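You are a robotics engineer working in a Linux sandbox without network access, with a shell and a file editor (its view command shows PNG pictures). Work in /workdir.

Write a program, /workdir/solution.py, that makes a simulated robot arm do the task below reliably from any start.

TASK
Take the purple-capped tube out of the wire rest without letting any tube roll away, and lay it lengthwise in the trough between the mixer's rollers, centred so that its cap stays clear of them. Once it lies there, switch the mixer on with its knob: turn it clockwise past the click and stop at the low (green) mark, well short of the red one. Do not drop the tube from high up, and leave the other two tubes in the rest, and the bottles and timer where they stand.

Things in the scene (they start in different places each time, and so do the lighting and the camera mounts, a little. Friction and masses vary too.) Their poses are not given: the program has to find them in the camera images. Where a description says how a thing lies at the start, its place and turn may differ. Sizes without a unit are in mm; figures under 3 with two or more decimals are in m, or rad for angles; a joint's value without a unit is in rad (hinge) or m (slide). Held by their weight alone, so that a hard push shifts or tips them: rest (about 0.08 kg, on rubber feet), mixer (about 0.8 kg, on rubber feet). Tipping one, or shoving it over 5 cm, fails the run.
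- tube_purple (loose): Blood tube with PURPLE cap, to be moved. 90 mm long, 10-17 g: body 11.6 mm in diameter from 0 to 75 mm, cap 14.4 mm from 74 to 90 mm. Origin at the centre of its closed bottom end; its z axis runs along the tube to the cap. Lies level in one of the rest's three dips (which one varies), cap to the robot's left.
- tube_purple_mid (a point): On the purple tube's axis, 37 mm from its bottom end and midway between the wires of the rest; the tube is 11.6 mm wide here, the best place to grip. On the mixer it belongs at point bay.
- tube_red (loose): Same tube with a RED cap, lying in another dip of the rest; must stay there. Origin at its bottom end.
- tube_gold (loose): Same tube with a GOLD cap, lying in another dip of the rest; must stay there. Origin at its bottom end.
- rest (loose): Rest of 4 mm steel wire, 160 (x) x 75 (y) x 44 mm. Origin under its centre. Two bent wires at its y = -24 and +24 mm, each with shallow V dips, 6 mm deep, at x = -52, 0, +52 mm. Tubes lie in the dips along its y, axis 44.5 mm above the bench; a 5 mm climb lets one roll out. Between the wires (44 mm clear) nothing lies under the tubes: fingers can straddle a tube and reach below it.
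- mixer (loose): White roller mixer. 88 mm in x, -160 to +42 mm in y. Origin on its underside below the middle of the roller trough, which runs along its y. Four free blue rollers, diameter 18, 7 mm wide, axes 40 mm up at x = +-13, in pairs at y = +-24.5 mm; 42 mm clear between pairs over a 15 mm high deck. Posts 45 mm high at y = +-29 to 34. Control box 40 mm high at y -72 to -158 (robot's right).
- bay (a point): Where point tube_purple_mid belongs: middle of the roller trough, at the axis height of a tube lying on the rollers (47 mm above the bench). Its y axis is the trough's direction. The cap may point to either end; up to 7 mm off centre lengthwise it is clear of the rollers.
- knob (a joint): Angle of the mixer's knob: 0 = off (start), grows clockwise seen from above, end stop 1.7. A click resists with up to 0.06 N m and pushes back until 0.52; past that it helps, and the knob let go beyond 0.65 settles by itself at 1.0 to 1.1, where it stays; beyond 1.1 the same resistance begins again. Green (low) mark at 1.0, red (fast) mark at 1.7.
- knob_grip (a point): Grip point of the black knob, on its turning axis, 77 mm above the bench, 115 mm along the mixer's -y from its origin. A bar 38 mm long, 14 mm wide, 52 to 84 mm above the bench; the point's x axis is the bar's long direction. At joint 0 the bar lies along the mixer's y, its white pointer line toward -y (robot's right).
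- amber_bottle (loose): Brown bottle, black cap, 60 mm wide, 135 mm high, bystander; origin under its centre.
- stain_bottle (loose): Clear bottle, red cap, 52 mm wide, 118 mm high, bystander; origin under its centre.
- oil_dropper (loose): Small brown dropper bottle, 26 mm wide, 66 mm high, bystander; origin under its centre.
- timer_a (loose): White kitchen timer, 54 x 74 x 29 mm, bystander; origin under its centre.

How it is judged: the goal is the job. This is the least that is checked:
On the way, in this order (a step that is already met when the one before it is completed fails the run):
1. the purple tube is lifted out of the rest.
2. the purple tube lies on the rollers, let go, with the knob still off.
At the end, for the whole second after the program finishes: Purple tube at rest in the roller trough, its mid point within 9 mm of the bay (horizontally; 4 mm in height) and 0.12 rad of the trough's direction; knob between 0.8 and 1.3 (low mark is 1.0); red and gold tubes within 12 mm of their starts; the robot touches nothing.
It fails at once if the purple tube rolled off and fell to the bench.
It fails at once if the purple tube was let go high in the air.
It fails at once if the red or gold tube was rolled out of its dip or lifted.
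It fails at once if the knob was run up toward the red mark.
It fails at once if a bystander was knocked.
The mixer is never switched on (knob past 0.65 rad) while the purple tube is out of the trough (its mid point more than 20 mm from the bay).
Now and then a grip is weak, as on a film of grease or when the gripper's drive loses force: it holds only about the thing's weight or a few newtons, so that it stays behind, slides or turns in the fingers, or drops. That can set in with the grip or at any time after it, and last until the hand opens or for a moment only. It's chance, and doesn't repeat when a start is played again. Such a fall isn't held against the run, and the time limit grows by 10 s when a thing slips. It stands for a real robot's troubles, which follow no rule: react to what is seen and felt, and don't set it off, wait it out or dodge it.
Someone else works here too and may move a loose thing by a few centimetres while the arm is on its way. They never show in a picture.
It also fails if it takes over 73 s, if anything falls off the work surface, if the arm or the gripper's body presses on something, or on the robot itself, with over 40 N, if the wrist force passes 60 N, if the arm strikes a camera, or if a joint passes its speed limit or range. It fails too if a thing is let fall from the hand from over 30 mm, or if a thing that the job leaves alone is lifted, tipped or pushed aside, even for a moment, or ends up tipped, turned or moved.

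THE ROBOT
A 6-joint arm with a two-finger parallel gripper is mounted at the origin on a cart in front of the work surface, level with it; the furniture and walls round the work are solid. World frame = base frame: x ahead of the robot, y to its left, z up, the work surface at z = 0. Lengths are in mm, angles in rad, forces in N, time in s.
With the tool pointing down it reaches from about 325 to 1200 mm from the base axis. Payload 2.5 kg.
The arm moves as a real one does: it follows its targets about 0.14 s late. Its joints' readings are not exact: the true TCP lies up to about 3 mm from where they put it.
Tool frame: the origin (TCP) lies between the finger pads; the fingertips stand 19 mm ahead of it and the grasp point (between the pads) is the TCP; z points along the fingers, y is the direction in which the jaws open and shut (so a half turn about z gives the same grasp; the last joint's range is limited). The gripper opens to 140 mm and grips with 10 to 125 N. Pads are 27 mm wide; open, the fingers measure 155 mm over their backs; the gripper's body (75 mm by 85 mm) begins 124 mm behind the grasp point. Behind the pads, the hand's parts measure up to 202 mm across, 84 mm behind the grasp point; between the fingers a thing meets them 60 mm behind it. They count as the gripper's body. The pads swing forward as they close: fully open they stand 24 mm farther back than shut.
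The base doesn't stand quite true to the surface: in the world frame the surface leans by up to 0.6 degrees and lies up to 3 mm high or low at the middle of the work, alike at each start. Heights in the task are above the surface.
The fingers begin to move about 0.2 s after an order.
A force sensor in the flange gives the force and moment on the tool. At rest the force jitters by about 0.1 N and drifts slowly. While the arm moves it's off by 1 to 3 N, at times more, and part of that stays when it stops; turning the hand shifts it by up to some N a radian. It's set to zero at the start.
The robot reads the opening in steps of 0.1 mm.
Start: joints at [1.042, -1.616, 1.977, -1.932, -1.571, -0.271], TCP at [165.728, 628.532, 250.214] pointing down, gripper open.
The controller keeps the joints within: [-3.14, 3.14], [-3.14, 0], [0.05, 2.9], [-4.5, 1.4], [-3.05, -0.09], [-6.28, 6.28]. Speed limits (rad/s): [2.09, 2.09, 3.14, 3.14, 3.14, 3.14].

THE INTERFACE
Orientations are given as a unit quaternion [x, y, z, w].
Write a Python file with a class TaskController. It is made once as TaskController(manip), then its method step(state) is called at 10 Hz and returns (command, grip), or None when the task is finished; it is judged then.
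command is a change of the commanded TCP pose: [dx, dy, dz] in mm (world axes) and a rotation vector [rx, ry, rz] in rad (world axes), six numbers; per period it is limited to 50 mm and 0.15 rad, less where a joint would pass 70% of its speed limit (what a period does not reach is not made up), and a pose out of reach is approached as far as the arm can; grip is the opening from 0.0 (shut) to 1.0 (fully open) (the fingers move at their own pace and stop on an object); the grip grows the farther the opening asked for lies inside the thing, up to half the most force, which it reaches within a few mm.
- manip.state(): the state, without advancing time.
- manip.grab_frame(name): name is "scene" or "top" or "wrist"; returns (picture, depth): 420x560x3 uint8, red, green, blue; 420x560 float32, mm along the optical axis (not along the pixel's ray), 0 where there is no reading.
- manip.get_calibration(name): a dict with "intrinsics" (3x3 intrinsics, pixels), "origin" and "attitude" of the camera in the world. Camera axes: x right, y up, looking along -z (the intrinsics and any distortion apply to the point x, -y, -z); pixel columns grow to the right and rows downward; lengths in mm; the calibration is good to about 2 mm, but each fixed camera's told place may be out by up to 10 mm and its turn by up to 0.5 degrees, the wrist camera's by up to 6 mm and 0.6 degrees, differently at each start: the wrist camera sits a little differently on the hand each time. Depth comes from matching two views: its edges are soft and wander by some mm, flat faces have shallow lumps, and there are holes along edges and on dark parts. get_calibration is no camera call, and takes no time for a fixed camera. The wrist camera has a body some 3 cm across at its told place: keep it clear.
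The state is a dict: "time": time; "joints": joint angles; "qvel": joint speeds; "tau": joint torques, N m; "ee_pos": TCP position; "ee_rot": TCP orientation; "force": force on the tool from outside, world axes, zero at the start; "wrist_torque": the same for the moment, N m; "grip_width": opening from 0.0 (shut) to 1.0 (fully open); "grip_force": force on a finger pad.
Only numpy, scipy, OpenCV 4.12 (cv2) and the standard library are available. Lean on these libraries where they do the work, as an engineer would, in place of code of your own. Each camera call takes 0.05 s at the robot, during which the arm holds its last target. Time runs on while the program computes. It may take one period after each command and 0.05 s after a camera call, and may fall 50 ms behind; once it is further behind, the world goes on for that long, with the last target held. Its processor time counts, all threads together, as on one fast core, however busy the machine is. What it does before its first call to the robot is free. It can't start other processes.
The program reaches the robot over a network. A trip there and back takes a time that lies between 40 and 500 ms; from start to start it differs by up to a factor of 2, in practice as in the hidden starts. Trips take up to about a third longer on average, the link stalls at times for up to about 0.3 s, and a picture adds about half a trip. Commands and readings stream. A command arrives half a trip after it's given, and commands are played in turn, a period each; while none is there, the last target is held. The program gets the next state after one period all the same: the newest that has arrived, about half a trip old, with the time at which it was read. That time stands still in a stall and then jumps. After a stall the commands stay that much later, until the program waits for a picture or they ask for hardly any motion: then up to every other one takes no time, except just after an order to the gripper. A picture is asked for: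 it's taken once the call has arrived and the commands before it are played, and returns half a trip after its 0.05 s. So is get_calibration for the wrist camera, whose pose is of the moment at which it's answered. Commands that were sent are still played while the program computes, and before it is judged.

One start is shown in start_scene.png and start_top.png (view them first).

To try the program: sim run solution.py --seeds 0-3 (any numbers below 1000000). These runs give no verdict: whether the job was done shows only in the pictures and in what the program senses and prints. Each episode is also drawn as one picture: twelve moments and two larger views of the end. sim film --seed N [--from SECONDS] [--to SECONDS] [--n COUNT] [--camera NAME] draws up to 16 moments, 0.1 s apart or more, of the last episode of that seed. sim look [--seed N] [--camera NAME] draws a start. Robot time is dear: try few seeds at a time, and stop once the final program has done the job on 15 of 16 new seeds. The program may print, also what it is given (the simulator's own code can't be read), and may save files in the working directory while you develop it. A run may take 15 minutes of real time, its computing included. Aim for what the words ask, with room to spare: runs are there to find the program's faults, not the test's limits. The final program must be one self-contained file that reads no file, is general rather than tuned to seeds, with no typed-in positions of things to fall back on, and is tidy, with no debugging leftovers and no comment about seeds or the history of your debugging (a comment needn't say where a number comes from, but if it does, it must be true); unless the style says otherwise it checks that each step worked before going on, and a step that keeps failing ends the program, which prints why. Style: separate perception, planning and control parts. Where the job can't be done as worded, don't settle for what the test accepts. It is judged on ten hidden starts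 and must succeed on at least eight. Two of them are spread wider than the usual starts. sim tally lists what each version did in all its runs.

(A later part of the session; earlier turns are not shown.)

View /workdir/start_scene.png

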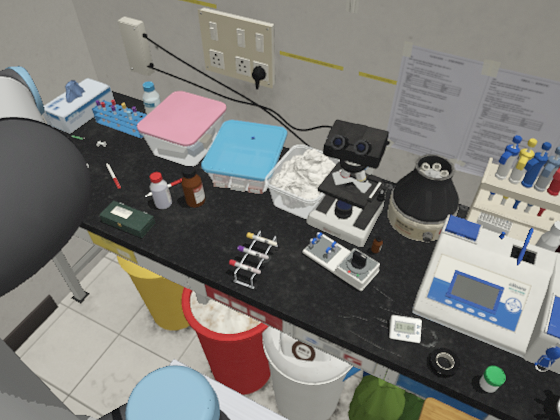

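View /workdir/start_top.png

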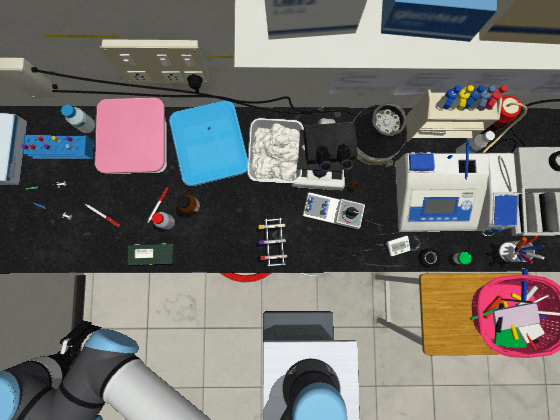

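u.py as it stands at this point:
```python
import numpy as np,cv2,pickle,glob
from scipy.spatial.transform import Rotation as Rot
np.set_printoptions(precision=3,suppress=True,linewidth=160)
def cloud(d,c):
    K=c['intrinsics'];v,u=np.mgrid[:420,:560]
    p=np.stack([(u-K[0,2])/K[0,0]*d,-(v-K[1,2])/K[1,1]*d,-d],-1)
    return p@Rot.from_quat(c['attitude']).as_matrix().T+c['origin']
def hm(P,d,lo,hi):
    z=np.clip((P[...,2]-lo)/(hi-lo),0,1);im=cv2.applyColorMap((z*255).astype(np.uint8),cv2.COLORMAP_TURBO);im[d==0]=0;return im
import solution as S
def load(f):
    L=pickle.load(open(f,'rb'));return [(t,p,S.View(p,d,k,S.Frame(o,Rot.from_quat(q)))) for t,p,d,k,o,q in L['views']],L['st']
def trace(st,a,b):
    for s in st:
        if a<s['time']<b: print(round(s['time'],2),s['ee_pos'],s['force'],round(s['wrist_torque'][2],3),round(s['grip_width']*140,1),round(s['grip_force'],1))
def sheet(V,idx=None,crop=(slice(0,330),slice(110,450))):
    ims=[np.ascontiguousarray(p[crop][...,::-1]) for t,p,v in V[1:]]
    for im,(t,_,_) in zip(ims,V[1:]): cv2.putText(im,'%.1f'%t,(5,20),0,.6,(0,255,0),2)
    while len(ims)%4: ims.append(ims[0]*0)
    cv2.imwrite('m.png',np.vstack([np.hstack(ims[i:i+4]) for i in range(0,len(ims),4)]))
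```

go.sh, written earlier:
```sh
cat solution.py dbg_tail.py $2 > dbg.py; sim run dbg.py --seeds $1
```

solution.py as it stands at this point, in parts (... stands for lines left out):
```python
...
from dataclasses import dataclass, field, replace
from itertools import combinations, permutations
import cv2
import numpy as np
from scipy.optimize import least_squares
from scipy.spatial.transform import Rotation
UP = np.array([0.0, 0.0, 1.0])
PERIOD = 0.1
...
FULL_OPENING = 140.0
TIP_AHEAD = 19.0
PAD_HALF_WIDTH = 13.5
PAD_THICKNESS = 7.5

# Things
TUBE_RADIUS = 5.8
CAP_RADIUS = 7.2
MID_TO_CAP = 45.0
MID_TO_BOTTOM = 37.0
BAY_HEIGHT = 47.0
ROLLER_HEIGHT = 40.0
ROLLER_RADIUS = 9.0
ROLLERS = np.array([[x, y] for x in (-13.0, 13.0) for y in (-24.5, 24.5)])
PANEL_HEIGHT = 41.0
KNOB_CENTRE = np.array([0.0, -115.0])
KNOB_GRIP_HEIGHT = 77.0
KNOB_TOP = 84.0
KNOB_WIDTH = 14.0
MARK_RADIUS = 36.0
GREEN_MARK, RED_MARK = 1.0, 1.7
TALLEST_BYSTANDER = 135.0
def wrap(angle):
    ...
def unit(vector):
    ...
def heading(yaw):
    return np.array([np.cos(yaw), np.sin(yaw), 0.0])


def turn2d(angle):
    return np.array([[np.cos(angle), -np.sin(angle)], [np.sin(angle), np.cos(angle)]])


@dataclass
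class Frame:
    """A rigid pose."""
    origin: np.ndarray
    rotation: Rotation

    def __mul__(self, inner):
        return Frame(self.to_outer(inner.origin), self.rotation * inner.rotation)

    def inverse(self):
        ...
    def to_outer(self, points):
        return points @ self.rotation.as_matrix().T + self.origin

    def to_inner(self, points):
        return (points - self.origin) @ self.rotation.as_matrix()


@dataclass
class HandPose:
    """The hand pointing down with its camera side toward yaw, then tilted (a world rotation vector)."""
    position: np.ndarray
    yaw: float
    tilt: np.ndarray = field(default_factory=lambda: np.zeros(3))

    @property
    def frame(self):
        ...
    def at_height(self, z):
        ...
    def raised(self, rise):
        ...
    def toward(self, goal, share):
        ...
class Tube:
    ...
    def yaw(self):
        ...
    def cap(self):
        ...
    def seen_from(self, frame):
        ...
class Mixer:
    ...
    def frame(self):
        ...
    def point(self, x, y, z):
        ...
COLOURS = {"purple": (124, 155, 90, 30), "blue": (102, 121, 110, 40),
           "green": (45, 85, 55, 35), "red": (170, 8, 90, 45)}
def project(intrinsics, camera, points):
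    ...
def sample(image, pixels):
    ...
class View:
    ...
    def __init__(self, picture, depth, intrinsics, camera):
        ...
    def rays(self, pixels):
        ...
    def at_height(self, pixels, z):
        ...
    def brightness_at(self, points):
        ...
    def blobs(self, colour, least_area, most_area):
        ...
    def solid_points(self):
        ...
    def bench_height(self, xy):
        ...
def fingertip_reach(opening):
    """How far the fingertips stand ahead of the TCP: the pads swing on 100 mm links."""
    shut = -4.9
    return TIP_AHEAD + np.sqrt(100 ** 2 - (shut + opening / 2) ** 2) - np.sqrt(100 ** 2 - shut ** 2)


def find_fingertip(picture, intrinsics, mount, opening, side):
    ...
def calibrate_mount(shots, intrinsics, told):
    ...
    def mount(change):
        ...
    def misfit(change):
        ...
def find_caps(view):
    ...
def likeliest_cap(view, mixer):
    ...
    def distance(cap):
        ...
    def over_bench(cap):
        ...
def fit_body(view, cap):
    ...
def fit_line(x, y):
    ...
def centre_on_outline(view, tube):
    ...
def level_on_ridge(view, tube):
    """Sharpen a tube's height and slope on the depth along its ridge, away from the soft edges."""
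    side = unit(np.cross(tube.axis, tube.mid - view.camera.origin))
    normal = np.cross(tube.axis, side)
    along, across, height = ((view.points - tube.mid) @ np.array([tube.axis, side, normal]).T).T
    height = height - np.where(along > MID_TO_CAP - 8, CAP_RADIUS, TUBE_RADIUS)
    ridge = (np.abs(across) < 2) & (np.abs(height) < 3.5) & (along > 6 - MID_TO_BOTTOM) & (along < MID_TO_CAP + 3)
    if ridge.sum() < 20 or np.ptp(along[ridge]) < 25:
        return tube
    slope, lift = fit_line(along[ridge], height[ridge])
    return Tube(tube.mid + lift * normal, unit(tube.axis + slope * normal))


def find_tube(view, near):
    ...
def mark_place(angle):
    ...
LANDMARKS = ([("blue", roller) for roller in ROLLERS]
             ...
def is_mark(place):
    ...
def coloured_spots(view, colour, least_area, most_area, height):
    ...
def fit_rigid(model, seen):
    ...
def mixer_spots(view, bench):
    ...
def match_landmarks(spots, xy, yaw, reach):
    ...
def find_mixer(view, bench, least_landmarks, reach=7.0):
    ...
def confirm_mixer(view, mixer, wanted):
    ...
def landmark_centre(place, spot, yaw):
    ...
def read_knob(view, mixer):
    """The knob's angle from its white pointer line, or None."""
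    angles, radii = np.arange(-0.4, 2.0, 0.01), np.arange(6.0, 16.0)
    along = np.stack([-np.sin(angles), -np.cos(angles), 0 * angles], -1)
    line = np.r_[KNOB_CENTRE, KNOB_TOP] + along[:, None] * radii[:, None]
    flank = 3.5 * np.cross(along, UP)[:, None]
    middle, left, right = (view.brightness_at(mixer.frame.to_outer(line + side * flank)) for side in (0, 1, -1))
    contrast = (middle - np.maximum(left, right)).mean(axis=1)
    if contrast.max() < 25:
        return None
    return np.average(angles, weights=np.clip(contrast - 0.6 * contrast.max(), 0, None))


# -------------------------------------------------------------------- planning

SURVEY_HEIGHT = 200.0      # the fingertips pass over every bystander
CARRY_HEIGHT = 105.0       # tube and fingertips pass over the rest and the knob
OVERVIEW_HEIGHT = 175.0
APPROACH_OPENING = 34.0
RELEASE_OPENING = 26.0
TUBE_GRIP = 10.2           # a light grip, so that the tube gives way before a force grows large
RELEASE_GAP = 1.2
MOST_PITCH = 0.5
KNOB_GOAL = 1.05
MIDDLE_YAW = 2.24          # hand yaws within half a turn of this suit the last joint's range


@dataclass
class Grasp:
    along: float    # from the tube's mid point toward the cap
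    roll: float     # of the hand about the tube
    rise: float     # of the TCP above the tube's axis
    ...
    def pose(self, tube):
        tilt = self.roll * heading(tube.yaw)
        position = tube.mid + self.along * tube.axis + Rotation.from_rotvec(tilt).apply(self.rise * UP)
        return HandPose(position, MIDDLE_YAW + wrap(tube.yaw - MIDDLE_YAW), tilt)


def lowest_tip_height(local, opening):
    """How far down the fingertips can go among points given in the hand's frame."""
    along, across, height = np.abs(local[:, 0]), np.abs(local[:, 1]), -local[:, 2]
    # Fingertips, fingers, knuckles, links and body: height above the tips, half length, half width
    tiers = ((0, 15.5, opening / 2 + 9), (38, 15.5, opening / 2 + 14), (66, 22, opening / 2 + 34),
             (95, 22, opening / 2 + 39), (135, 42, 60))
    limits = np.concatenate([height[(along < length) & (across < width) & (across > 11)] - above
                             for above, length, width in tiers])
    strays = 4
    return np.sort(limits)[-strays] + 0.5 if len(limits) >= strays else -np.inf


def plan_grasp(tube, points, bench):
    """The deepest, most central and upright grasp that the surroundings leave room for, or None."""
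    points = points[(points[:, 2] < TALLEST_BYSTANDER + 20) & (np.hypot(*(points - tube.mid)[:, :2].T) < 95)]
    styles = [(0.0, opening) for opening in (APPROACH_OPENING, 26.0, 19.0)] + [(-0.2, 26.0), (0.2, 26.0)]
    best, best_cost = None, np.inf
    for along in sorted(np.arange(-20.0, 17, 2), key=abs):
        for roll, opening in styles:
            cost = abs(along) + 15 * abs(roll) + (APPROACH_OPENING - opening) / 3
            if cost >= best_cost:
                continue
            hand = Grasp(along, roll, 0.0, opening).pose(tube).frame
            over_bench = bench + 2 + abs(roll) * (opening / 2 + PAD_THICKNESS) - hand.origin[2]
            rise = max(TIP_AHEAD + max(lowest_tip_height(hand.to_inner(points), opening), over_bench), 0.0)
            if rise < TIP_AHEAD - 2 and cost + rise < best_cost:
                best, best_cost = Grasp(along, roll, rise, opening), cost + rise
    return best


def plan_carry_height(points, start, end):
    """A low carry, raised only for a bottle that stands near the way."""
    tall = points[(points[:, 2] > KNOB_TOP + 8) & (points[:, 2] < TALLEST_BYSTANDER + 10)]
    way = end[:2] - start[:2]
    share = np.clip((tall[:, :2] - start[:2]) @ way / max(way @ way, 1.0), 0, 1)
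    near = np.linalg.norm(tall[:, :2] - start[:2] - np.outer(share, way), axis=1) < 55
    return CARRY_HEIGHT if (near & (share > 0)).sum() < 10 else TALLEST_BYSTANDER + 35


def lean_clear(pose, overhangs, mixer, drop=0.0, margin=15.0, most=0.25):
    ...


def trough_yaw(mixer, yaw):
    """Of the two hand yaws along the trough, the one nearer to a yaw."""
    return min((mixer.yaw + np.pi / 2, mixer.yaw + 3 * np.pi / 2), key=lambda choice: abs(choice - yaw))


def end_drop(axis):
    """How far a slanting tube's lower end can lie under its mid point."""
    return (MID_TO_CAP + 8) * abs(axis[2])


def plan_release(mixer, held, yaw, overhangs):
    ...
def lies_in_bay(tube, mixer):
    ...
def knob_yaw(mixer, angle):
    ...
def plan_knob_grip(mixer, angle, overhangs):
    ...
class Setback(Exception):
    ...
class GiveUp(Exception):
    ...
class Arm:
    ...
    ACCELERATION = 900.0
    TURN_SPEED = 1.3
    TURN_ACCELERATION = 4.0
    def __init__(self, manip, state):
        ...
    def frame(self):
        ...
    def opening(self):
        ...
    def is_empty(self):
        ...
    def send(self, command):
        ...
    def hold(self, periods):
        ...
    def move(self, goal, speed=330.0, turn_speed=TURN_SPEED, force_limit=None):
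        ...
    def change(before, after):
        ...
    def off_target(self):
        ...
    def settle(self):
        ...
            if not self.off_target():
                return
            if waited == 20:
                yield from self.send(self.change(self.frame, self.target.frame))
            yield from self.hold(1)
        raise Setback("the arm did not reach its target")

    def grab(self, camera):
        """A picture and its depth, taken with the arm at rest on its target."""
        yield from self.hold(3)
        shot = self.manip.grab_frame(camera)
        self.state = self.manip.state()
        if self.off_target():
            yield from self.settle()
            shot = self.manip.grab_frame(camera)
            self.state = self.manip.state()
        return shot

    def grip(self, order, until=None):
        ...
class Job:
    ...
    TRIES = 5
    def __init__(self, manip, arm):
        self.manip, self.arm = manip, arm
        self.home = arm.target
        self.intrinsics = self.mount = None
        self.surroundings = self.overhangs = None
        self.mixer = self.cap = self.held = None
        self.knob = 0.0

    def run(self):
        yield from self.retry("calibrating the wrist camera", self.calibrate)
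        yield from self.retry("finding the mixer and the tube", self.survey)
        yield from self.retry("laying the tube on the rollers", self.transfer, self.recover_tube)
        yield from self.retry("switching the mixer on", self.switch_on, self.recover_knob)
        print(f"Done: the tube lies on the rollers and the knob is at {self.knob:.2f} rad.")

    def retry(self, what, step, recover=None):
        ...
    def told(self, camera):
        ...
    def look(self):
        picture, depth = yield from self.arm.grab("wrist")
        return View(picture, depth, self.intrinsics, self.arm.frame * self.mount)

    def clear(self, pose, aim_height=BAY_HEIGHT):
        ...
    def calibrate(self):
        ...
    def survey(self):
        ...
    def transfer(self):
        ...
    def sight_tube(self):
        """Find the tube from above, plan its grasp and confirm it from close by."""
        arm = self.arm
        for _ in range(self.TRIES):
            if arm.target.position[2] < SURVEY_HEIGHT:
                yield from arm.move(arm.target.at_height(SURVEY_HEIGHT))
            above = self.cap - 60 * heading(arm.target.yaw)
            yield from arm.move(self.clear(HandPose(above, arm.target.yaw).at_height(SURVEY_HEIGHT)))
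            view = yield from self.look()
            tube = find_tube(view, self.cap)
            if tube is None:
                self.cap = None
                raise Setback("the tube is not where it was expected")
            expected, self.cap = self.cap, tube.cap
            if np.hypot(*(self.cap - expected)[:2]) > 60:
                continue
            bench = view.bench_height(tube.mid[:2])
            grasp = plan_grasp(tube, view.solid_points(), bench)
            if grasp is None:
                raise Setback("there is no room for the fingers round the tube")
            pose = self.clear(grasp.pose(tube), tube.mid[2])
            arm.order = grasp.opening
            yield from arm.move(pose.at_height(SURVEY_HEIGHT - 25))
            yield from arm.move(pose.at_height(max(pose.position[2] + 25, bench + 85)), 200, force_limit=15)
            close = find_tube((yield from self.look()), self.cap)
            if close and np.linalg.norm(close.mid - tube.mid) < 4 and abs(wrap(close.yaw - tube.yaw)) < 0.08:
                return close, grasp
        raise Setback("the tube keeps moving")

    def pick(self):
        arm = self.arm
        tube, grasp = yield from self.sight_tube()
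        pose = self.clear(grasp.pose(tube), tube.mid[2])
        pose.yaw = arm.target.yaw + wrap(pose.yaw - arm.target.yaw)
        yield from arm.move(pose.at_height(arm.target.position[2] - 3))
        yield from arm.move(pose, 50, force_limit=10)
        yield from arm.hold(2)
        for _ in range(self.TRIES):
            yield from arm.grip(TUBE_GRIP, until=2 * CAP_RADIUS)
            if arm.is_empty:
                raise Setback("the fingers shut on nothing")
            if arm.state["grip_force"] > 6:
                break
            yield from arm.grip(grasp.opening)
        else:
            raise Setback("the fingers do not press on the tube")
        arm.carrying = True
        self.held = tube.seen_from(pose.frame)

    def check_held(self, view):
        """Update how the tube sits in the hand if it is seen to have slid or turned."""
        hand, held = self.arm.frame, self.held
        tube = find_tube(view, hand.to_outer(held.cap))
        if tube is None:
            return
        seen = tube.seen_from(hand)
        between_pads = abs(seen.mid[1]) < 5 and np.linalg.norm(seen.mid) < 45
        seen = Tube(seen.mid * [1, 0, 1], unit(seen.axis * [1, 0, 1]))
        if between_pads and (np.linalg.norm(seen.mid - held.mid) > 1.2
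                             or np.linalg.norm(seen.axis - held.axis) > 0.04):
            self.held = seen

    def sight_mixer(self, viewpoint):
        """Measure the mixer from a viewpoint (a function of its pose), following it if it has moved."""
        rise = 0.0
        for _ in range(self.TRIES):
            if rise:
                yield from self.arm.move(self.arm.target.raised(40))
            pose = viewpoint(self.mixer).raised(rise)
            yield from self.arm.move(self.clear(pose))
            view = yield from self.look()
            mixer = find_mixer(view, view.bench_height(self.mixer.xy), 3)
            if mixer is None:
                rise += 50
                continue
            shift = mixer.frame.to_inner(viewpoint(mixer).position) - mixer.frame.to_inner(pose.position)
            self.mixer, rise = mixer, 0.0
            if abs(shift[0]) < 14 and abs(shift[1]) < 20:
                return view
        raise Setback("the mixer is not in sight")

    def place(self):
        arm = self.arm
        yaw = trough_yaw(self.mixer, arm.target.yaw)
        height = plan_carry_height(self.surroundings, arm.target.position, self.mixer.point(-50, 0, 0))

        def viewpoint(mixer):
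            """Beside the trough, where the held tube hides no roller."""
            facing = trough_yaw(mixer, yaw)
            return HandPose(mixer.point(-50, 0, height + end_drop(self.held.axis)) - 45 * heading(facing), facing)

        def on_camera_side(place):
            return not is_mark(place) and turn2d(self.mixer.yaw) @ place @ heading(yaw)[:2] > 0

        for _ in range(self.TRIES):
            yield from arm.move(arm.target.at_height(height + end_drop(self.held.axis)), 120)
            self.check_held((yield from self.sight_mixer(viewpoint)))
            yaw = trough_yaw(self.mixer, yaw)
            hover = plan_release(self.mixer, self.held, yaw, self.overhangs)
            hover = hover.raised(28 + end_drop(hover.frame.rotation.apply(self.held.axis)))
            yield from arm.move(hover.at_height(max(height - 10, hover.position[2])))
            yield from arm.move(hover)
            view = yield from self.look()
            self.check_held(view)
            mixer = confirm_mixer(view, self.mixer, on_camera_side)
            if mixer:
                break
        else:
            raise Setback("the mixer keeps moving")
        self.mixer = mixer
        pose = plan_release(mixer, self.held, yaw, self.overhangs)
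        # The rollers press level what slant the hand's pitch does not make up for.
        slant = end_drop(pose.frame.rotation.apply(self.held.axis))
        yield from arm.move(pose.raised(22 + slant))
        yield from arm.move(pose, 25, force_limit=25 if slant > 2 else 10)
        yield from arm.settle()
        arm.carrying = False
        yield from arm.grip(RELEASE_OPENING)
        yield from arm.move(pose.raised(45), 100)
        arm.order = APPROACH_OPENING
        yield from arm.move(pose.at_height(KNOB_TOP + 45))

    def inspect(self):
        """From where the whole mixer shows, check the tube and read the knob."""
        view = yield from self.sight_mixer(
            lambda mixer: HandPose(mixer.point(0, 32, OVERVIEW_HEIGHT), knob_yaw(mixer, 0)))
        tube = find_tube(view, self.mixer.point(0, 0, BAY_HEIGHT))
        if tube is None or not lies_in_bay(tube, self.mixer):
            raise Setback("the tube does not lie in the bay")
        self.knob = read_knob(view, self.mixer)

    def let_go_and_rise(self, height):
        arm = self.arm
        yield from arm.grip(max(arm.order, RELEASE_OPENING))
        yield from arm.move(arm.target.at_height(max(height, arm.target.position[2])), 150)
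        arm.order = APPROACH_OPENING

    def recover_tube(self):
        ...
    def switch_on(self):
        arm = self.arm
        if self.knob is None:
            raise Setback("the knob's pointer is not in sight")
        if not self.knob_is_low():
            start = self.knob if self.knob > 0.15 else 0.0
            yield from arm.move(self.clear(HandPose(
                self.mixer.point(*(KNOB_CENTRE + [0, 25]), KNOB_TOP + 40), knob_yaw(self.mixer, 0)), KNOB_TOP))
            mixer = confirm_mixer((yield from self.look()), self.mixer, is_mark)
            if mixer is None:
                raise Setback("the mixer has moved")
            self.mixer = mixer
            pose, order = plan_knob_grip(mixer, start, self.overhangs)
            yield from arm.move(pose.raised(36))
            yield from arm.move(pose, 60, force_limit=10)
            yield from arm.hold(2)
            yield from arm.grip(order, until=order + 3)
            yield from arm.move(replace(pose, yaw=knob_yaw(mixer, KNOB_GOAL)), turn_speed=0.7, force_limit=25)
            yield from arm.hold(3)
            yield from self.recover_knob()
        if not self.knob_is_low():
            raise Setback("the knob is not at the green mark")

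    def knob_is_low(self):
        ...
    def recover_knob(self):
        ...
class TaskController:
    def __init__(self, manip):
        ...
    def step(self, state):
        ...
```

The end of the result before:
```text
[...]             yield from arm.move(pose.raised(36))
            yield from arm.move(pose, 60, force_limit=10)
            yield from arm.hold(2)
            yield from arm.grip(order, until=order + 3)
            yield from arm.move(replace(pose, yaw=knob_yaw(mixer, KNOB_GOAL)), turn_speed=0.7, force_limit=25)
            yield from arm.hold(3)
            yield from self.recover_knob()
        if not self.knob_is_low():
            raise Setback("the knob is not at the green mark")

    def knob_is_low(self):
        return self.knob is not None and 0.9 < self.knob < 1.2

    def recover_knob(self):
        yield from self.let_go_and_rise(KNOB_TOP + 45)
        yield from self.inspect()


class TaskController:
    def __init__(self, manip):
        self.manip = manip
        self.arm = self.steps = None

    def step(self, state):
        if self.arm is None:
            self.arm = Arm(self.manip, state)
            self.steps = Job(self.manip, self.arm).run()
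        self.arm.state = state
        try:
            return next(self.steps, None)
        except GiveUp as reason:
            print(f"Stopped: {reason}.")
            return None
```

```bash
cd /workdir; python3 - <<'E'
s=open('solution.py').read()
def rep(a,b):
    global s
    assert s.count(a)==1,a
    s=s.replace(a,b)
def between(a,b,new):
    global s
    i=s.index(a);j=s.index(b,i);s=s[:i]+new+s[j:]
rep('''        yield from arm.grip(max(arm.order, RELEASE_OPENING))''','''        held_apart = max(arm.opening - arm.order, 0.0)
        yield from arm.grip(max(arm.order, RELEASE_OPENING) + held_apart)''')
s=s.replace("recover_knob","leave_knob")
rep("self.mixer = self.cap = self.held = None\n        self.knob = 0.0","self.mixer = self.cap = self.held = self.knob = None")
rep('''"""How far the fingertips stand ahead of the TCP: the pads swing on 100 mm links."""
    shut = -4.9
    return TIP_AHEAD + np.sqrt(100 ** 2 - (shut + opening / 2) ** 2) - np.sqrt(100 ** 2 - shut ** 2)''',
'''"""How far the fingertips stand ahead of the TCP, on an arc that draws them 24 mm back when open."""
    link, shut = 100.0, -4.9
    return TIP_AHEAD + np.sqrt(link ** 2 - (shut + opening / 2) ** 2) - np.sqrt(link ** 2 - shut ** 2)''')
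rep('''    def grab(self, camera):
        """A picture and its depth,''','''    def grab(self):
        """A wrist picture and its depth,''')
s=s.replace("shot = self.manip.grab_frame(camera)",'shot = self.manip.grab_frame("wrist")').replace('self.arm.grab("wrist")','self.arm.grab()')
rep("MID_TO_CAP = 45.0\n","MID_TO_CAP = 45.0  # to the cap's centre\nCAP_HALF_LENGTH = 8.0\n")
rep("along > MID_TO_CAP - 8,","along > MID_TO_CAP - CAP_HALF_LENGTH,")
rep("(MID_TO_CAP + 8)","(MID_TO_CAP + CAP_HALF_LENGTH)")
rep('''    ridge = (np.abs(across) < 2) & (np.abs(height) < 3.5) & (along > 6 - MID_TO_BOTTOM) & (along < MID_TO_CAP + 3)''',
'''    ridge = ((np.abs(across) < 2) & (np.abs(height) < 3.5)
             & (along > 6 - MID_TO_BOTTOM) & (along < MID_TO_CAP + 3))''')
rep('''def end_drop(axis):''','''def trough_viewpoint(mixer, yaw, height):
    """Beside the trough on the robot's side, where the held tube hides no roller."""
    facing = trough_yaw(mixer, yaw)
    return HandPose(mixer.point(-50, 0, height) - 45 * heading(facing), facing)


def mixer_viewpoint(mixer):
    """Where the rollers, the tube on them and the knob all show."""
    return HandPose(mixer.point(0, 32, OVERVIEW_HEIGHT), knob_yaw(mixer, 0))


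def knob_viewpoint(mixer):
    """Just over the knob and behind it, where the fingers hide neither mark."""
    return HandPose(mixer.point(*(KNOB_CENTRE + [0, 25]), KNOB_TOP + 40), knob_yaw(mixer, 0))


def end_drop(axis):''')
rep('''        view = yield from self.sight_mixer(
            lambda mixer: HandPose(mixer.point(0, 32, OVERVIEW_HEIGHT), knob_yaw(mixer, 0)))''','''        view = yield from self.sight_mixer(mixer_viewpoint)''')
rep('''"""From where the whole mixer shows, check the tube and read the knob."""''','''"""Check that the tube lies in the bay, and read the knob."""''')
rep('''self.clear(HandPose(
                self.mixer.point(*(KNOB_CENTRE + [0, 25]), KNOB_TOP + 40), knob_yaw(self.mixer, 0)), KNOB_TOP))''','''self.clear(knob_viewpoint(self.mixer), KNOB_TOP))''')
between("    def place(self):","        # The rollers press",'''    def hover_over_bay(self):
        """Carry the tube to just over the bay, measuring the mixer and the tube in the hand on the way."""
        arm = self.arm
        yaw = trough_yaw(self.mixer, arm.target.yaw)
        carry = plan_carry_height(self.surroundings, arm.target.position,
                                  trough_viewpoint(self.mixer, yaw, 0.0).position)

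        def on_camera_side(place):
            return not is_mark(place) and turn2d(self.mixer.yaw) @ place @ heading(yaw)[:2] > 0

        for _ in range(self.TRIES):
            height = carry + end_drop(self.held.axis)
            yield from arm.move(arm.target.at_height(height), 120)
            self.check_held((yield from self.sight_mixer(lambda mixer: trough_viewpoint(mixer, yaw, height))))
            hover = plan_release(self.mixer, self.held, trough_yaw(self.mixer, yaw), self.overhangs)
            hover = hover.raised(28 + end_drop(hover.frame.rotation.apply(self.held.axis)))
            yield from arm.move(hover.at_height(max(height - 10, hover.position[2])))
            yield from arm.move(hover)
            view = yield from self.look()
            self.check_held(view)
            mixer = confirm_mixer(view, self.mixer, on_camera_side)
            if mixer:
                self.mixer = mixer
                return
        raise Setback("the mixer keeps moving")

    def place(self):
        arm = self.arm
        yield from self.hover_over_bay()
        pose = plan_release(self.mixer, self.held, arm.target.yaw, self.overhangs)
''')
open('solution.py','w').write(s)
E
cat > f_off.py <<'E'
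# fault injection: first placement ends about 12 mm off centre, cap on the rollers
_pg=plan_grasp;_pr=plan_release;_ins=Job.inspect;_F={'on':True}
def plan_grasp(*a):
    g=_pg(*a)
    if _F['on']: g.along=6.5
    return g
def plan_release(m,h,y,o):
    if not _F['on']: return _pr(m,h,y,o)
    p=_pr(m,Tube(np.zeros(3),np.array([1.,0,0])),y,o);p.position=p.position-5.5*heading(y)+2*UP;return p
def _i(s):
    _F['on']=False
    yield from _ins(s)
Job.inspect=_i
E
cat f_drop.py > f_knob.py; cat >> f_knob.py <<'E'
DROP_AFTER=130
_kg=plan_knob_grip;_K=[0]
def plan_knob_grip(*a):
    p,o=_kg(*a);_K[0]+=1
    return p,(33 if _K[0]==1 else o)
E
sh go.sh 6 f_off.py | cut -c1-190; sh go.sh 8 f_knob.py | cut -c1-190
```

```text
seed 6: ran (48.57 s, 0.94 s of it while the program computed)
  peaks (forces smoothed over 0.04 s; joint_speed as a share of its limit): {'wrist_N': 6.43, 'joint_speed': 0.4}
  printed:
    1.4 calibrate_mount [ 2.12 -1.42  4.76]
    1.4 find_mixer (array([573.51,  94.19]), -0.166, 0.0)
    4.3 find_tube [562.47 286.54  42.62] [ 0.08  1.   -0.01] inhand [ 15.04   4.51 157.37] [ 0.98 -0.18  0.01]
    4.3 plan_grasp Grasp(along=np.float64(0.0), roll=0.0, rise=0.0, opening=34.0)
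    6.2 find_tube [562.81 286.01  42.93] [ 0.08  1.   -0.01] inhand [-7.    0.4  39.88] [1.   0.   0.01]
    8.4 plan_carry_height 105.0
    10.5 find_mixer (array([570.96,  98.14]), -0.176, -0.78)
    10.5 find_tube [516.38  51.85 104.33] [ 0.13  0.99 -0.05] inhand [-6.2   0.66  1.14] [ 1.   -0.04  0.05]
    10.5 plan_release HandPose(position=array([570.96,  98.14,  47.42]), yaw=np.float64(1.3943851865984818), tilt=array([ 0., -0.,  0.]))
    12.2 find_tube [569.65  86.5   78.75] [ 0.14  0.99 -0.05] inhand [-6.18  0.78  1.18] [ 1.   -0.04  0.05]
    12.2 confirm_mixer (array([570.51,  97.95]), -0.176, -0.78)
    12.2 plan_release HandPose(position=array([570.51,  97.95,  47.42]), yaw=np.float64(1.3943851865984818), tilt=array([ 0., -0.,  0.]))
    19.1 find_mixer (array([570.56,  98.69]), -0.18, -0.67)
    19.1 find_tube [568.29  87.45  47.57] [0.19 0.98 0.05] inhand [ 42.72   0.31 126.64] [-1.   -0.02 -0.05]
    19.1 lies_in_bay (np.False_, Tube(mid=array([ -0.22, -11.46,  48.24]), axis=array([0.01, 1.  , 0.05])))
    19.4 s, laying the tube on the rollers: the tube does not lie in the bay
    20.7 find_tube [569.04  87.64  47.57] [0.18 0.98 0.05] inhand [ 19.91   0.01 152.43] [-1.   -0.   -0.05]
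    22.1 find_tube [567.84  86.53  47.06] [0.18 0.98 0.05] inhand [106.24   1.05 152.93] [-1.   -0.   -0.05]
    22.1 plan_grasp Grasp(along=np.float64(8.0), roll=0.0, rise=np.float64(0.4907249717623863), opening=34.0)
    26.2 find_tube [568.36  86.41  47.75] [0.19 0.98 0.04] inhand [-8.02  0.55 36.38] [ 1.    0.01 -0.04]
    28.4 plan_carry_height 105.0
    30.0 find_mixer (array([570.76,  98.36]), -0.188, -0.85)
    30.0 find_tube [512.65  55.24 105.85] [0.14 0.99 0.05] inhand [-8.11  0.79  0.85] [ 1.   -0.04 -0.05]
    30.0 plan_release HandPose(position=array([571.77, 103.64,  47.84]), yaw=np.float64(1.3828943058684158), tilt=array([-0.04,  0.01,  0.  ]))
    31.6 find_tube [571.02  95.38  75.39] [0.15 0.99 0.  ] inhand [-8.23  0.84  0.81] [ 1.   -0.03 -0.05]
    31.6 confirm_mixer (array([570.02,  97.2 ]), -0.188, -0.85)
    31.6 plan_release HandPose(position=array([571.03, 102.49,  47.84]), yaw=np.float64(1.3828943058684158), tilt=array([-0.04,  0.01,  0.  ]))
    38.4 find_mixer (array([570.31,  98.79]), -0.181, -0.66)
    38.4 find_tube [570.    96.15  46.73] [ 0.19  0.98 -0.  ] inhand [ 33.04  -0.18 127.42] [-1. -0.  0.]
    38.4 lies_in_bay (np.True_, Tube(mid=array([ 0.17, -2.65, 47.39]), axis=array([ 0.01,  1.  , -0.  ])))
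    38.4 read_knob 0.009535888949509378
    39.9 confirm_mixer (array([571.34,  98.89]), -0.181, -0.66)
    46.8 find_mixer (array([570.24,  98.82]), -0.18, -0.67)
    46.8 find_tube [570.44  96.32  46.74] [ 0.17  0.99 -0.  ] inhand [ 34.69   0.42 127.6 ] [-1.    0.01  0.  ]
    46.8 lies_in_bay (np.True_, Tube(mid=array([ 0.64, -2.43, 47.4 ]), axis=array([-0.01,  1.  , -0.  ])))
    46.8 read_knob 1.012026826054136
    Done: the tube lies on the rollers and the knob is at 1.01 rad.
    /workdir/d/r_2234983.pkl
seed 6 drawn, picture: /workdir/pics/film_17_6.png
1 run
seed 8: ran (18.65 s, 0.51 s of it while the program computed)
  peaks (forces smoothed over 0.04 s; joint_speed as a share of its limit): {'wrist_N': 1.52, 'joint_speed': 0.35}; upsets: ['mixer was moved 16 mm at 10.1 s']
  printed:
    1.4 calibrate_mount [3.16 1.37 1.71]
    1.4 find_mixer (array([475.97, -14.3 ]), 0.069, 0.0)
    4.3 find_tube [426.14 223.04  43.36] [-0.09  1.   -0.  ] inhand [ 19.59  13.22 156.63] [ 0.94 -0.34  0.  ]
    4.3 plan_grasp Grasp(along=np.float64(0.0), roll=0.0, rise=0.0, opening=34.0)
    6.4 find_tube [425.28 223.33  43.57] [-0.09  1.   -0.  ] inhand [ 0.38 -0.82 40.19] [1. 0. 0.]
    8.7 plan_carry_height 105.0
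    10.9 s, laying the tube on the rollers: the tube slipped out of the fingers
    13.4 find_tube [425.85  26.5    6.53] [-0.09  1.    0.02] inhand [-30.24  -5.41 193.47] [ 1.   -0.02 -0.02]
    13.4 plan_grasp None
    13.8 s, laying the tube on the rollers: there is no room for the fingers round the tube
    14.8 find_tube [426.37  26.68   6.54] [-0.08  1.    0.02] inhand [ 15.16   1.51 193.46] [ 1.   -0.01 -0.02]
    14.8 plan_grasp None
    15.2 s, laying the tube on the rollers: there is no room for the fingers round the tube
    15.8 find_tube [426.27  26.87   6.83] [-0.09  1.    0.01] inhand [ 15.21   0.54 193.16] [ 1.   -0.02 -0.01]
    15.8 plan_grasp None
    16.2 s, laying the tube on the rollers: there is no room for the fingers round the tube
    16.9 find_tube [425.95  26.94   6.81] [-0.09  1.    0.02] inhand [ 15.12   0.64 193.18] [ 1.   -0.02 -0.02]
    16.9 plan_grasp None
    17.2 s, laying the tube on the rollers: there is no room for the fingers round the tube
    Stopped: laying the tube on the rollers failed 5 times.
    /workdir/d/r_2235468.pkl
seed 8 drawn, picture: /workdir/pics/film_18_8.png
1 run
```

```bash
cd /workdir; python3 -c "
from u import *
V,st=load('d/r_2235468.pkl')
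t,p,v=V[-1];tb=S.find_tube(v,np.array([426,70,5]));b=v.bench_height(tb.mid[:2]);print(b,tb)
l=S.Frame(tb.mid,Rot.from_euler('z',tb.yaw)).to_inner(v.solid_points())
for y in range(-30,30,2):
  k=(abs(l[:,0])<15)&(l[:,1]>y)&(l[:,1]<y+2)
  print(y,k.sum() and np.percentile(l[k,2],[50,90,100]))
cv2.imwrite('m.png',cv2.resize(p[80:300,160:420,::-1],None,fx=4,fy=4))"
```

View /workdir/m.png

```text
0.5184047329721498 Tube(mid=array([425.947,  26.941,   6.814]), axis=array([-0.093,  0.995,  0.02 ]))
-30 [ 9.112 10.311 10.898]
-28 [ 8.983 10.199 11.042]
-26 [ 8.827 10.    10.666]
-24 [8.172 9.289 9.577]
-22 [7.918 8.738 9.837]
-20 [7.995 8.744 8.861]
-18 [5.631 7.26  8.31 ]
-16 [-2.647  5.219  6.172]
-14 [-6.207 -4.377 -2.551]
-12 [-6.442 -5.427 -4.395]
-10 [-6.021 -5.393 -4.476]
-8 [-5.427 -3.174 -2.05 ]
-6 [0.483 4.07  5.819]
-4 [4.633 5.675 6.84 ]
-2 [5.721 6.858 7.506]
0 [5.847 6.736 7.123]
2 [5.078 6.432 6.823]
4 [2.353 4.112 4.716]
6 [-4.122 -1.42   1.351]
8 [-6.352 -5.603 -4.528]
10 [-6.217 -5.284 -5.097]
12 [-6.458 -5.543 -5.063]
14 [-6.451 -5.459 -4.905]
16 [-6.343 -5.069 -4.836]
18 [-5.979 -4.981 -4.069]
20 [-6.275 -5.385 -3.863]
22 [-5.973 -5.235 -4.54 ]
24 [-5.978 -5.059 -4.188]
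26 [-6.425 -5.492 -4.817]
28 [-6.143 -5.022 -3.211]
```

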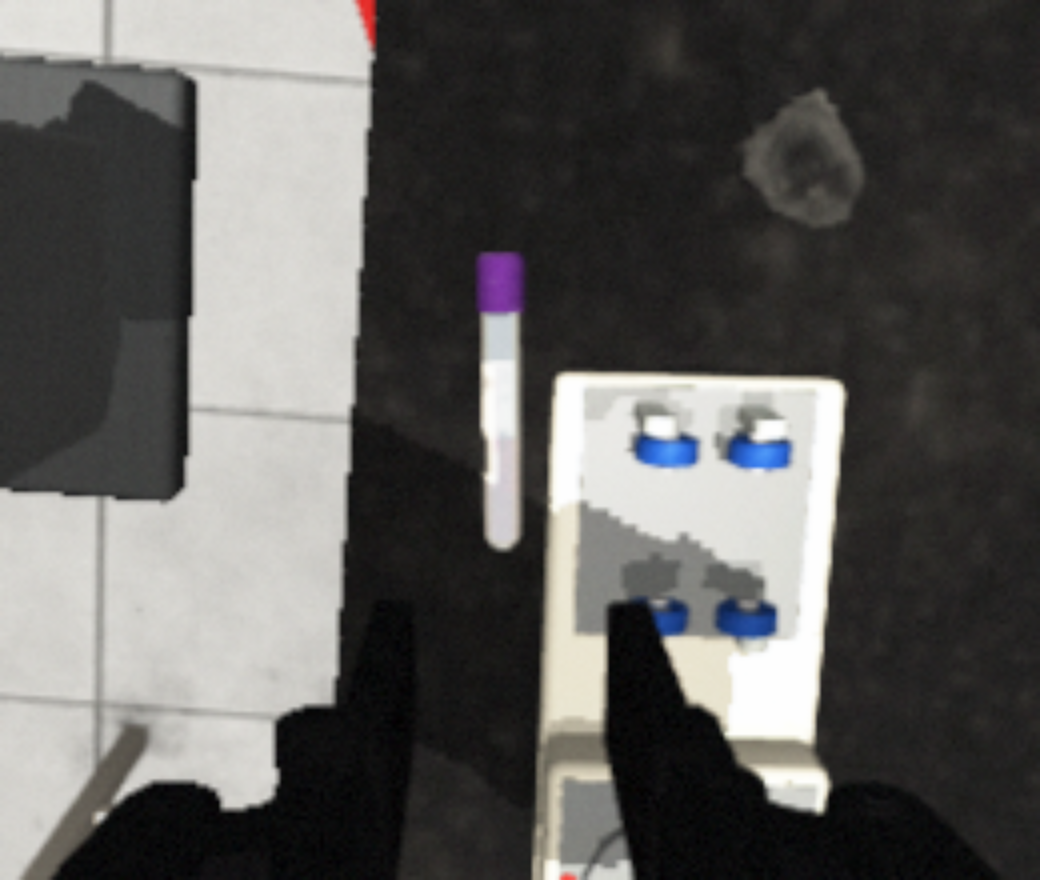

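```bash
cd /workdir; python3 - <<'E'
s=open('solution.py').read()
def rep(a,b):
    global s
    assert s.count(a)==1,a
    s=s.replace(a,b)
rep('''    """Beside the trough on the robot's side, where the held tube hides no roller."""''','''    """Over the trough's line and back from the bay, where all four rollers show round the held tube."""''')
rep("mixer.point(-50, 0, height) - 45","mixer.point(0, 0, height) - 45")
rep("if abs(shift[0]) < 14 and abs(shift[1]) < 20:","if abs(shift[0]) < 4 and abs(shift[1]) < 9:")
rep("height = carry + end_drop(self.held.axis)","height = carry + max(self.held.mid[2], 0.0) + end_drop(self.held.axis)")
rep('''self.surroundings, arm.target.position,
                                  trough_viewpoint(self.mixer, yaw, 0.0).position)''','''self.surroundings, arm.target.position, self.mixer.xy)''')
rep("(near & (share > 0)).sum()","(near & (share > 0) & (share < 0.85)).sum()")
rep('''    roll: float     # of the hand about the tube
''','''    aside: float    # of the jaws' centre from the tube's axis
    roll: float     # of the hand about the tube
''')
rep('''        position = tube.mid + self.along * tube.axis + Rotation.from_rotvec(tilt).apply(self.rise * UP)
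''','''        offset = self.rise * UP + self.aside * heading(tube.yaw + np.pi / 2)
        position = tube.mid + self.along * tube.axis + Rotation.from_rotvec(tilt).apply(offset)
''')
rep('''    styles = [(0.0, opening) for opening in (APPROACH_OPENING, 26.0, 19.0)] + [(-0.2, 26.0), (0.2, 26.0)]
''','''    styles = ([(0.0, 0.0, opening) for opening in (APPROACH_OPENING, 26.0, 19.0)]
              + [(0.0, roll, 26.0) for roll in (-0.2, 0.2)] + [(aside, 0.0, 19.0) for aside in (-2.5, 2.5)])
''')
rep("np.arange(-20.0, 17, 2)","np.arange(-16.0, 21, 2)")
rep("for roll, opening in styles","for aside, roll, opening in styles")
rep("abs(along) + 15 * abs(roll)","abs(along) + 2 * abs(aside) + 15 * abs(roll)")
rep("Grasp(along, roll, 0.0,","Grasp(along, aside, roll, 0.0,")
rep("Grasp(along, roll, rise,","Grasp(along, aside, roll, rise,")
rep("((0, 15.5, opening / 2 + 9),","((0, 15.5, opening / 2 + 8),")
rep('''

@dataclass
class Mixer:''','''
    def squeezed(self):
        """A tube given in the hand's frame, once the jaws have centred it."""
        return Tube(self.mid * [1, 0, 1], unit(self.axis * [1, 0, 1]))


@dataclass
class Mixer:''')
rep("self.held = tube.seen_from(pose.frame)","self.held = tube.seen_from(pose.frame).squeezed()")
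rep("seen = Tube(seen.mid * [1, 0, 1], unit(seen.axis * [1, 0, 1]))","seen = seen.squeezed()")
open('solution.py','w').write(s)
E
python3 -c "
from u import *
V,st=load('d/r_2235468.pkl')
for t,p,v in V[-4:]:
  tb=S.find_tube(v,np.array([426,70,5]));b=v.bench_height(tb.mid[:2]);print(S.plan_grasp(tb,v.solid_points(),b))"
sed -i 's/DROP_AFTER=130/DROP_AFTER=200/' f_knob.py; sh go.sh 8,46 f_knob.py | cut -c1-190
```

```text
None
Grasp(along=np.float64(18.0), aside=2.5, roll=0.0, rise=np.float64(16.83513493398193), opening=19.0)
Grasp(along=np.float64(18.0), aside=2.5, roll=0.0, rise=np.float64(16.900127034347992), opening=19.0)
Grasp(along=np.float64(12.0), aside=2.5, roll=0.0, rise=np.float64(16.703722597788943), opening=19.0)
seed 8: ran (21.77 s, 0.45 s of it while the program computed)
  peaks (forces smoothed over 0.04 s; joint_speed as a share of its limit): {'wrist_N': 1.54, 'joint_speed': 0.38}; upsets: ['mixer was moved 16 mm at 10.0 s']
  printed:
    1.4 calibrate_mount [3.16 1.37 1.71]
    1.4 find_mixer (array([475.97, -14.3 ]), 0.069, 0.0)
    4.3 find_tube [426.14 223.04  43.36] [-0.09  1.   -0.  ] inhand [ 19.59  13.22 156.63] [ 0.94 -0.34  0.  ]
    4.3 plan_grasp Grasp(along=np.float64(0.0), aside=0.0, roll=0.0, rise=0.0, opening=34.0)
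    6.4 find_tube [425.28 223.34  43.58] [-0.09  1.   -0.01] inhand [ 0.39 -0.83 40.17] [1.   0.   0.01]
    8.6 plan_carry_height 105.0
    10.9 find_mixer (array([486.51,   6.68]), 0.053, 1.16)
    11.4 s, laying the tube on the rollers: the tube slipped out of the fingers
    13.7 find_tube None
    14.0 s, laying the tube on the rollers: the tube is not where it was expected
    17.2 find_mixer (array([486.53,  -1.19]), 0.054, 0.0)
    17.2 find_mixer (array([502.5 ,   2.58]), 0.063, 0.0)
    18.1 s, laying the tube on the rollers: no purple cap in sight
    18.4 find_mixer (array([486.53,  -1.19]), 0.054, 0.0)
    18.4 find_mixer (array([502.5 ,   2.58]), 0.063, 0.0)
    19.2 s, laying the tube on the rollers: no purple cap in sight
    19.5 find_mixer (array([486.53,  -1.19]), 0.054, 0.0)
    19.5 find_mixer (array([502.5 ,   2.58]), 0.063, 0.0)
    20.3 s, laying the tube on the rollers: no purple cap in sight
    Stopped: laying the tube on the rollers failed 5 times.
    /workdir/d/r_2236564.pkl
seed 46: ran (51.01 s, 0.7 s of it while the program computed)
  peaks (forces smoothed over 0.04 s; joint_speed as a share of its limit): {'wrist_N': 5.3, 'joint_speed': 0.4}
  printed:
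    1.4 calibrate_mount [-2.01  0.66  1.19]
    1.4 find_mixer (array([657.19, -26.47]), -0.232, 0.0)
    4.5 find_tube [539.89 276.12  42.24] [-0.28  0.96 -0.01] inhand [ 24.01  14.84 157.76] [ 0.86 -0.51  0.01]
    4.5 plan_grasp Grasp(along=np.float64(0.0), aside=0.0, roll=0.0, rise=0.0, opening=34.0)
    6.7 find_tube [540.17 274.92  42.55] [-0.28  0.96  0.  ] inhand [-1.23 -0.05 39.54] [ 1. -0. -0.]
    8.9 plan_carry_height 105.0
    11.3 s, laying the tube on the rollers: the tube slipped out of the fingers
    13.9 find_tube [452.42 140.66   6.37] [0.51 0.86 0.02] inhand [  47.36 -157.91  193.62] [ 0.95  0.3  -0.02]
    15.5 find_tube [452.88 139.23   4.71] [0.51 0.86 0.01] inhand [ 15.78 -12.72 195.3 ] [ 0.95  0.3  -0.01]
    15.5 plan_grasp Grasp(along=np.float64(0.0), aside=0.0, roll=0.0, rise=np.float64(15.1541050386958), opening=34.0)
    17.5 find_tube [453.47 137.79   4.94] [0.51 0.86 0.02] inhand [-0.93  1.25 78.42] [ 1.    0.   -0.02]
    20.3 plan_carry_height 105.0
    22.8 find_mixer (array([652.33, -18.95]), -0.228, 0.23)
    23.6 find_mixer (array([651.75, -19.18]), -0.241, 0.16)
    23.6 find_tube [634.63 -61.59 105.88] [0.22 0.98 0.02] inhand [-0.53  0.09 14.82] [ 1.   -0.01 -0.02]
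    23.6 plan_release HandPose(position=array([649.17, -18.3 ,  63.26]), yaw=np.float64(1.330142142626801), tilt=array([-0.06, -0.17,  0.  ]))
    25.1 find_tube [651.9  -19.87  76.79] [0.21 0.98 0.  ] inhand [-0.64  0.4  14.79] [ 1.   -0.02 -0.02]
    25.1 confirm_mixer (array([651.52, -20.15]), -0.241, 0.16)
    25.1 plan_release HandPose(position=array([648.94, -19.27,  63.26]), yaw=np.float64(1.330142142626801), tilt=array([-0.06, -0.17,  0.  ]))
    32.0 find_mixer (array([651.51, -20.  ]), -0.239, -0.37)
    32.0 find_tube [652.11 -19.85  47.02] [ 0.22  0.98 -0.01] inhand [ 31.58  -0.49 128.22] [-1.    0.02  0.  ]
    32.0 lies_in_bay (np.True_, Tube(mid=array([ 0.55,  0.29, 47.39]), axis=array([-0.02,  1.  , -0.01])))
    32.0 read_knob 0.015240360720921711
    33.5 confirm_mixer (array([652.07, -19.42]), -0.239, -0.37)
    39.6 find_mixer (array([651.51, -20.1 ]), -0.24, -0.3)
    39.6 find_tube [652.   -20.18  47.12] [ 0.23  0.97 -0.01] inhand [ 32.75  -0.12 127.53] [-1.    0.01  0.01]
    39.6 lies_in_bay (np.True_, Tube(mid=array([ 0.49,  0.04, 47.42]), axis=array([-0.01,  1.  , -0.01])))
    39.6 read_knob 0.05495848201280667
    40.0 s, switching the mixer on: the knob is not at the green mark
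    40.6 find_mixer (array([651.47, -20.13]), -0.239, -0.35)
    40.6 find_tube [652.14 -19.91  47.05] [ 0.22  0.98 -0.01] inhand [ 31.67  -0.56 127.75] [-1.    0.02  0.01]
    40.6 lies_in_bay (np.True_, Tube(mid=array([ 0.6 ,  0.37, 47.4 ]), axis=array([-0.02,  1.  , -0.01])))
    40.6 read_knob 0.06796220958851944
    42.1 confirm_mixer (array([652.08, -19.49]), -0.239, -0.35)
    49.1 find_mixer (array([651.53, -20.14]), -0.239, -0.32)
    49.1 find_tube [652.   -20.14  47.11] [ 0.23  0.97 -0.01] inhand [ 32.64  -0.1  127.55] [-1.    0.01  0.01]
    49.1 lies_in_bay (np.True_, Tube(mid=array([ 0.46,  0.11, 47.43]), axis=array([-0.01,  1.  , -0.01])))
    49.1 read_knob 1.006980283970749
    Done: the tube lies on the rollers and the knob is at 1.01 rad.
    /workdir/d/r_2237076.pkl
seed 8 drawn, picture: /workdir/pics/film_20_8.png
seed 46 drawn, picture: /workdir/pics/film_20_46.png
2 run
```

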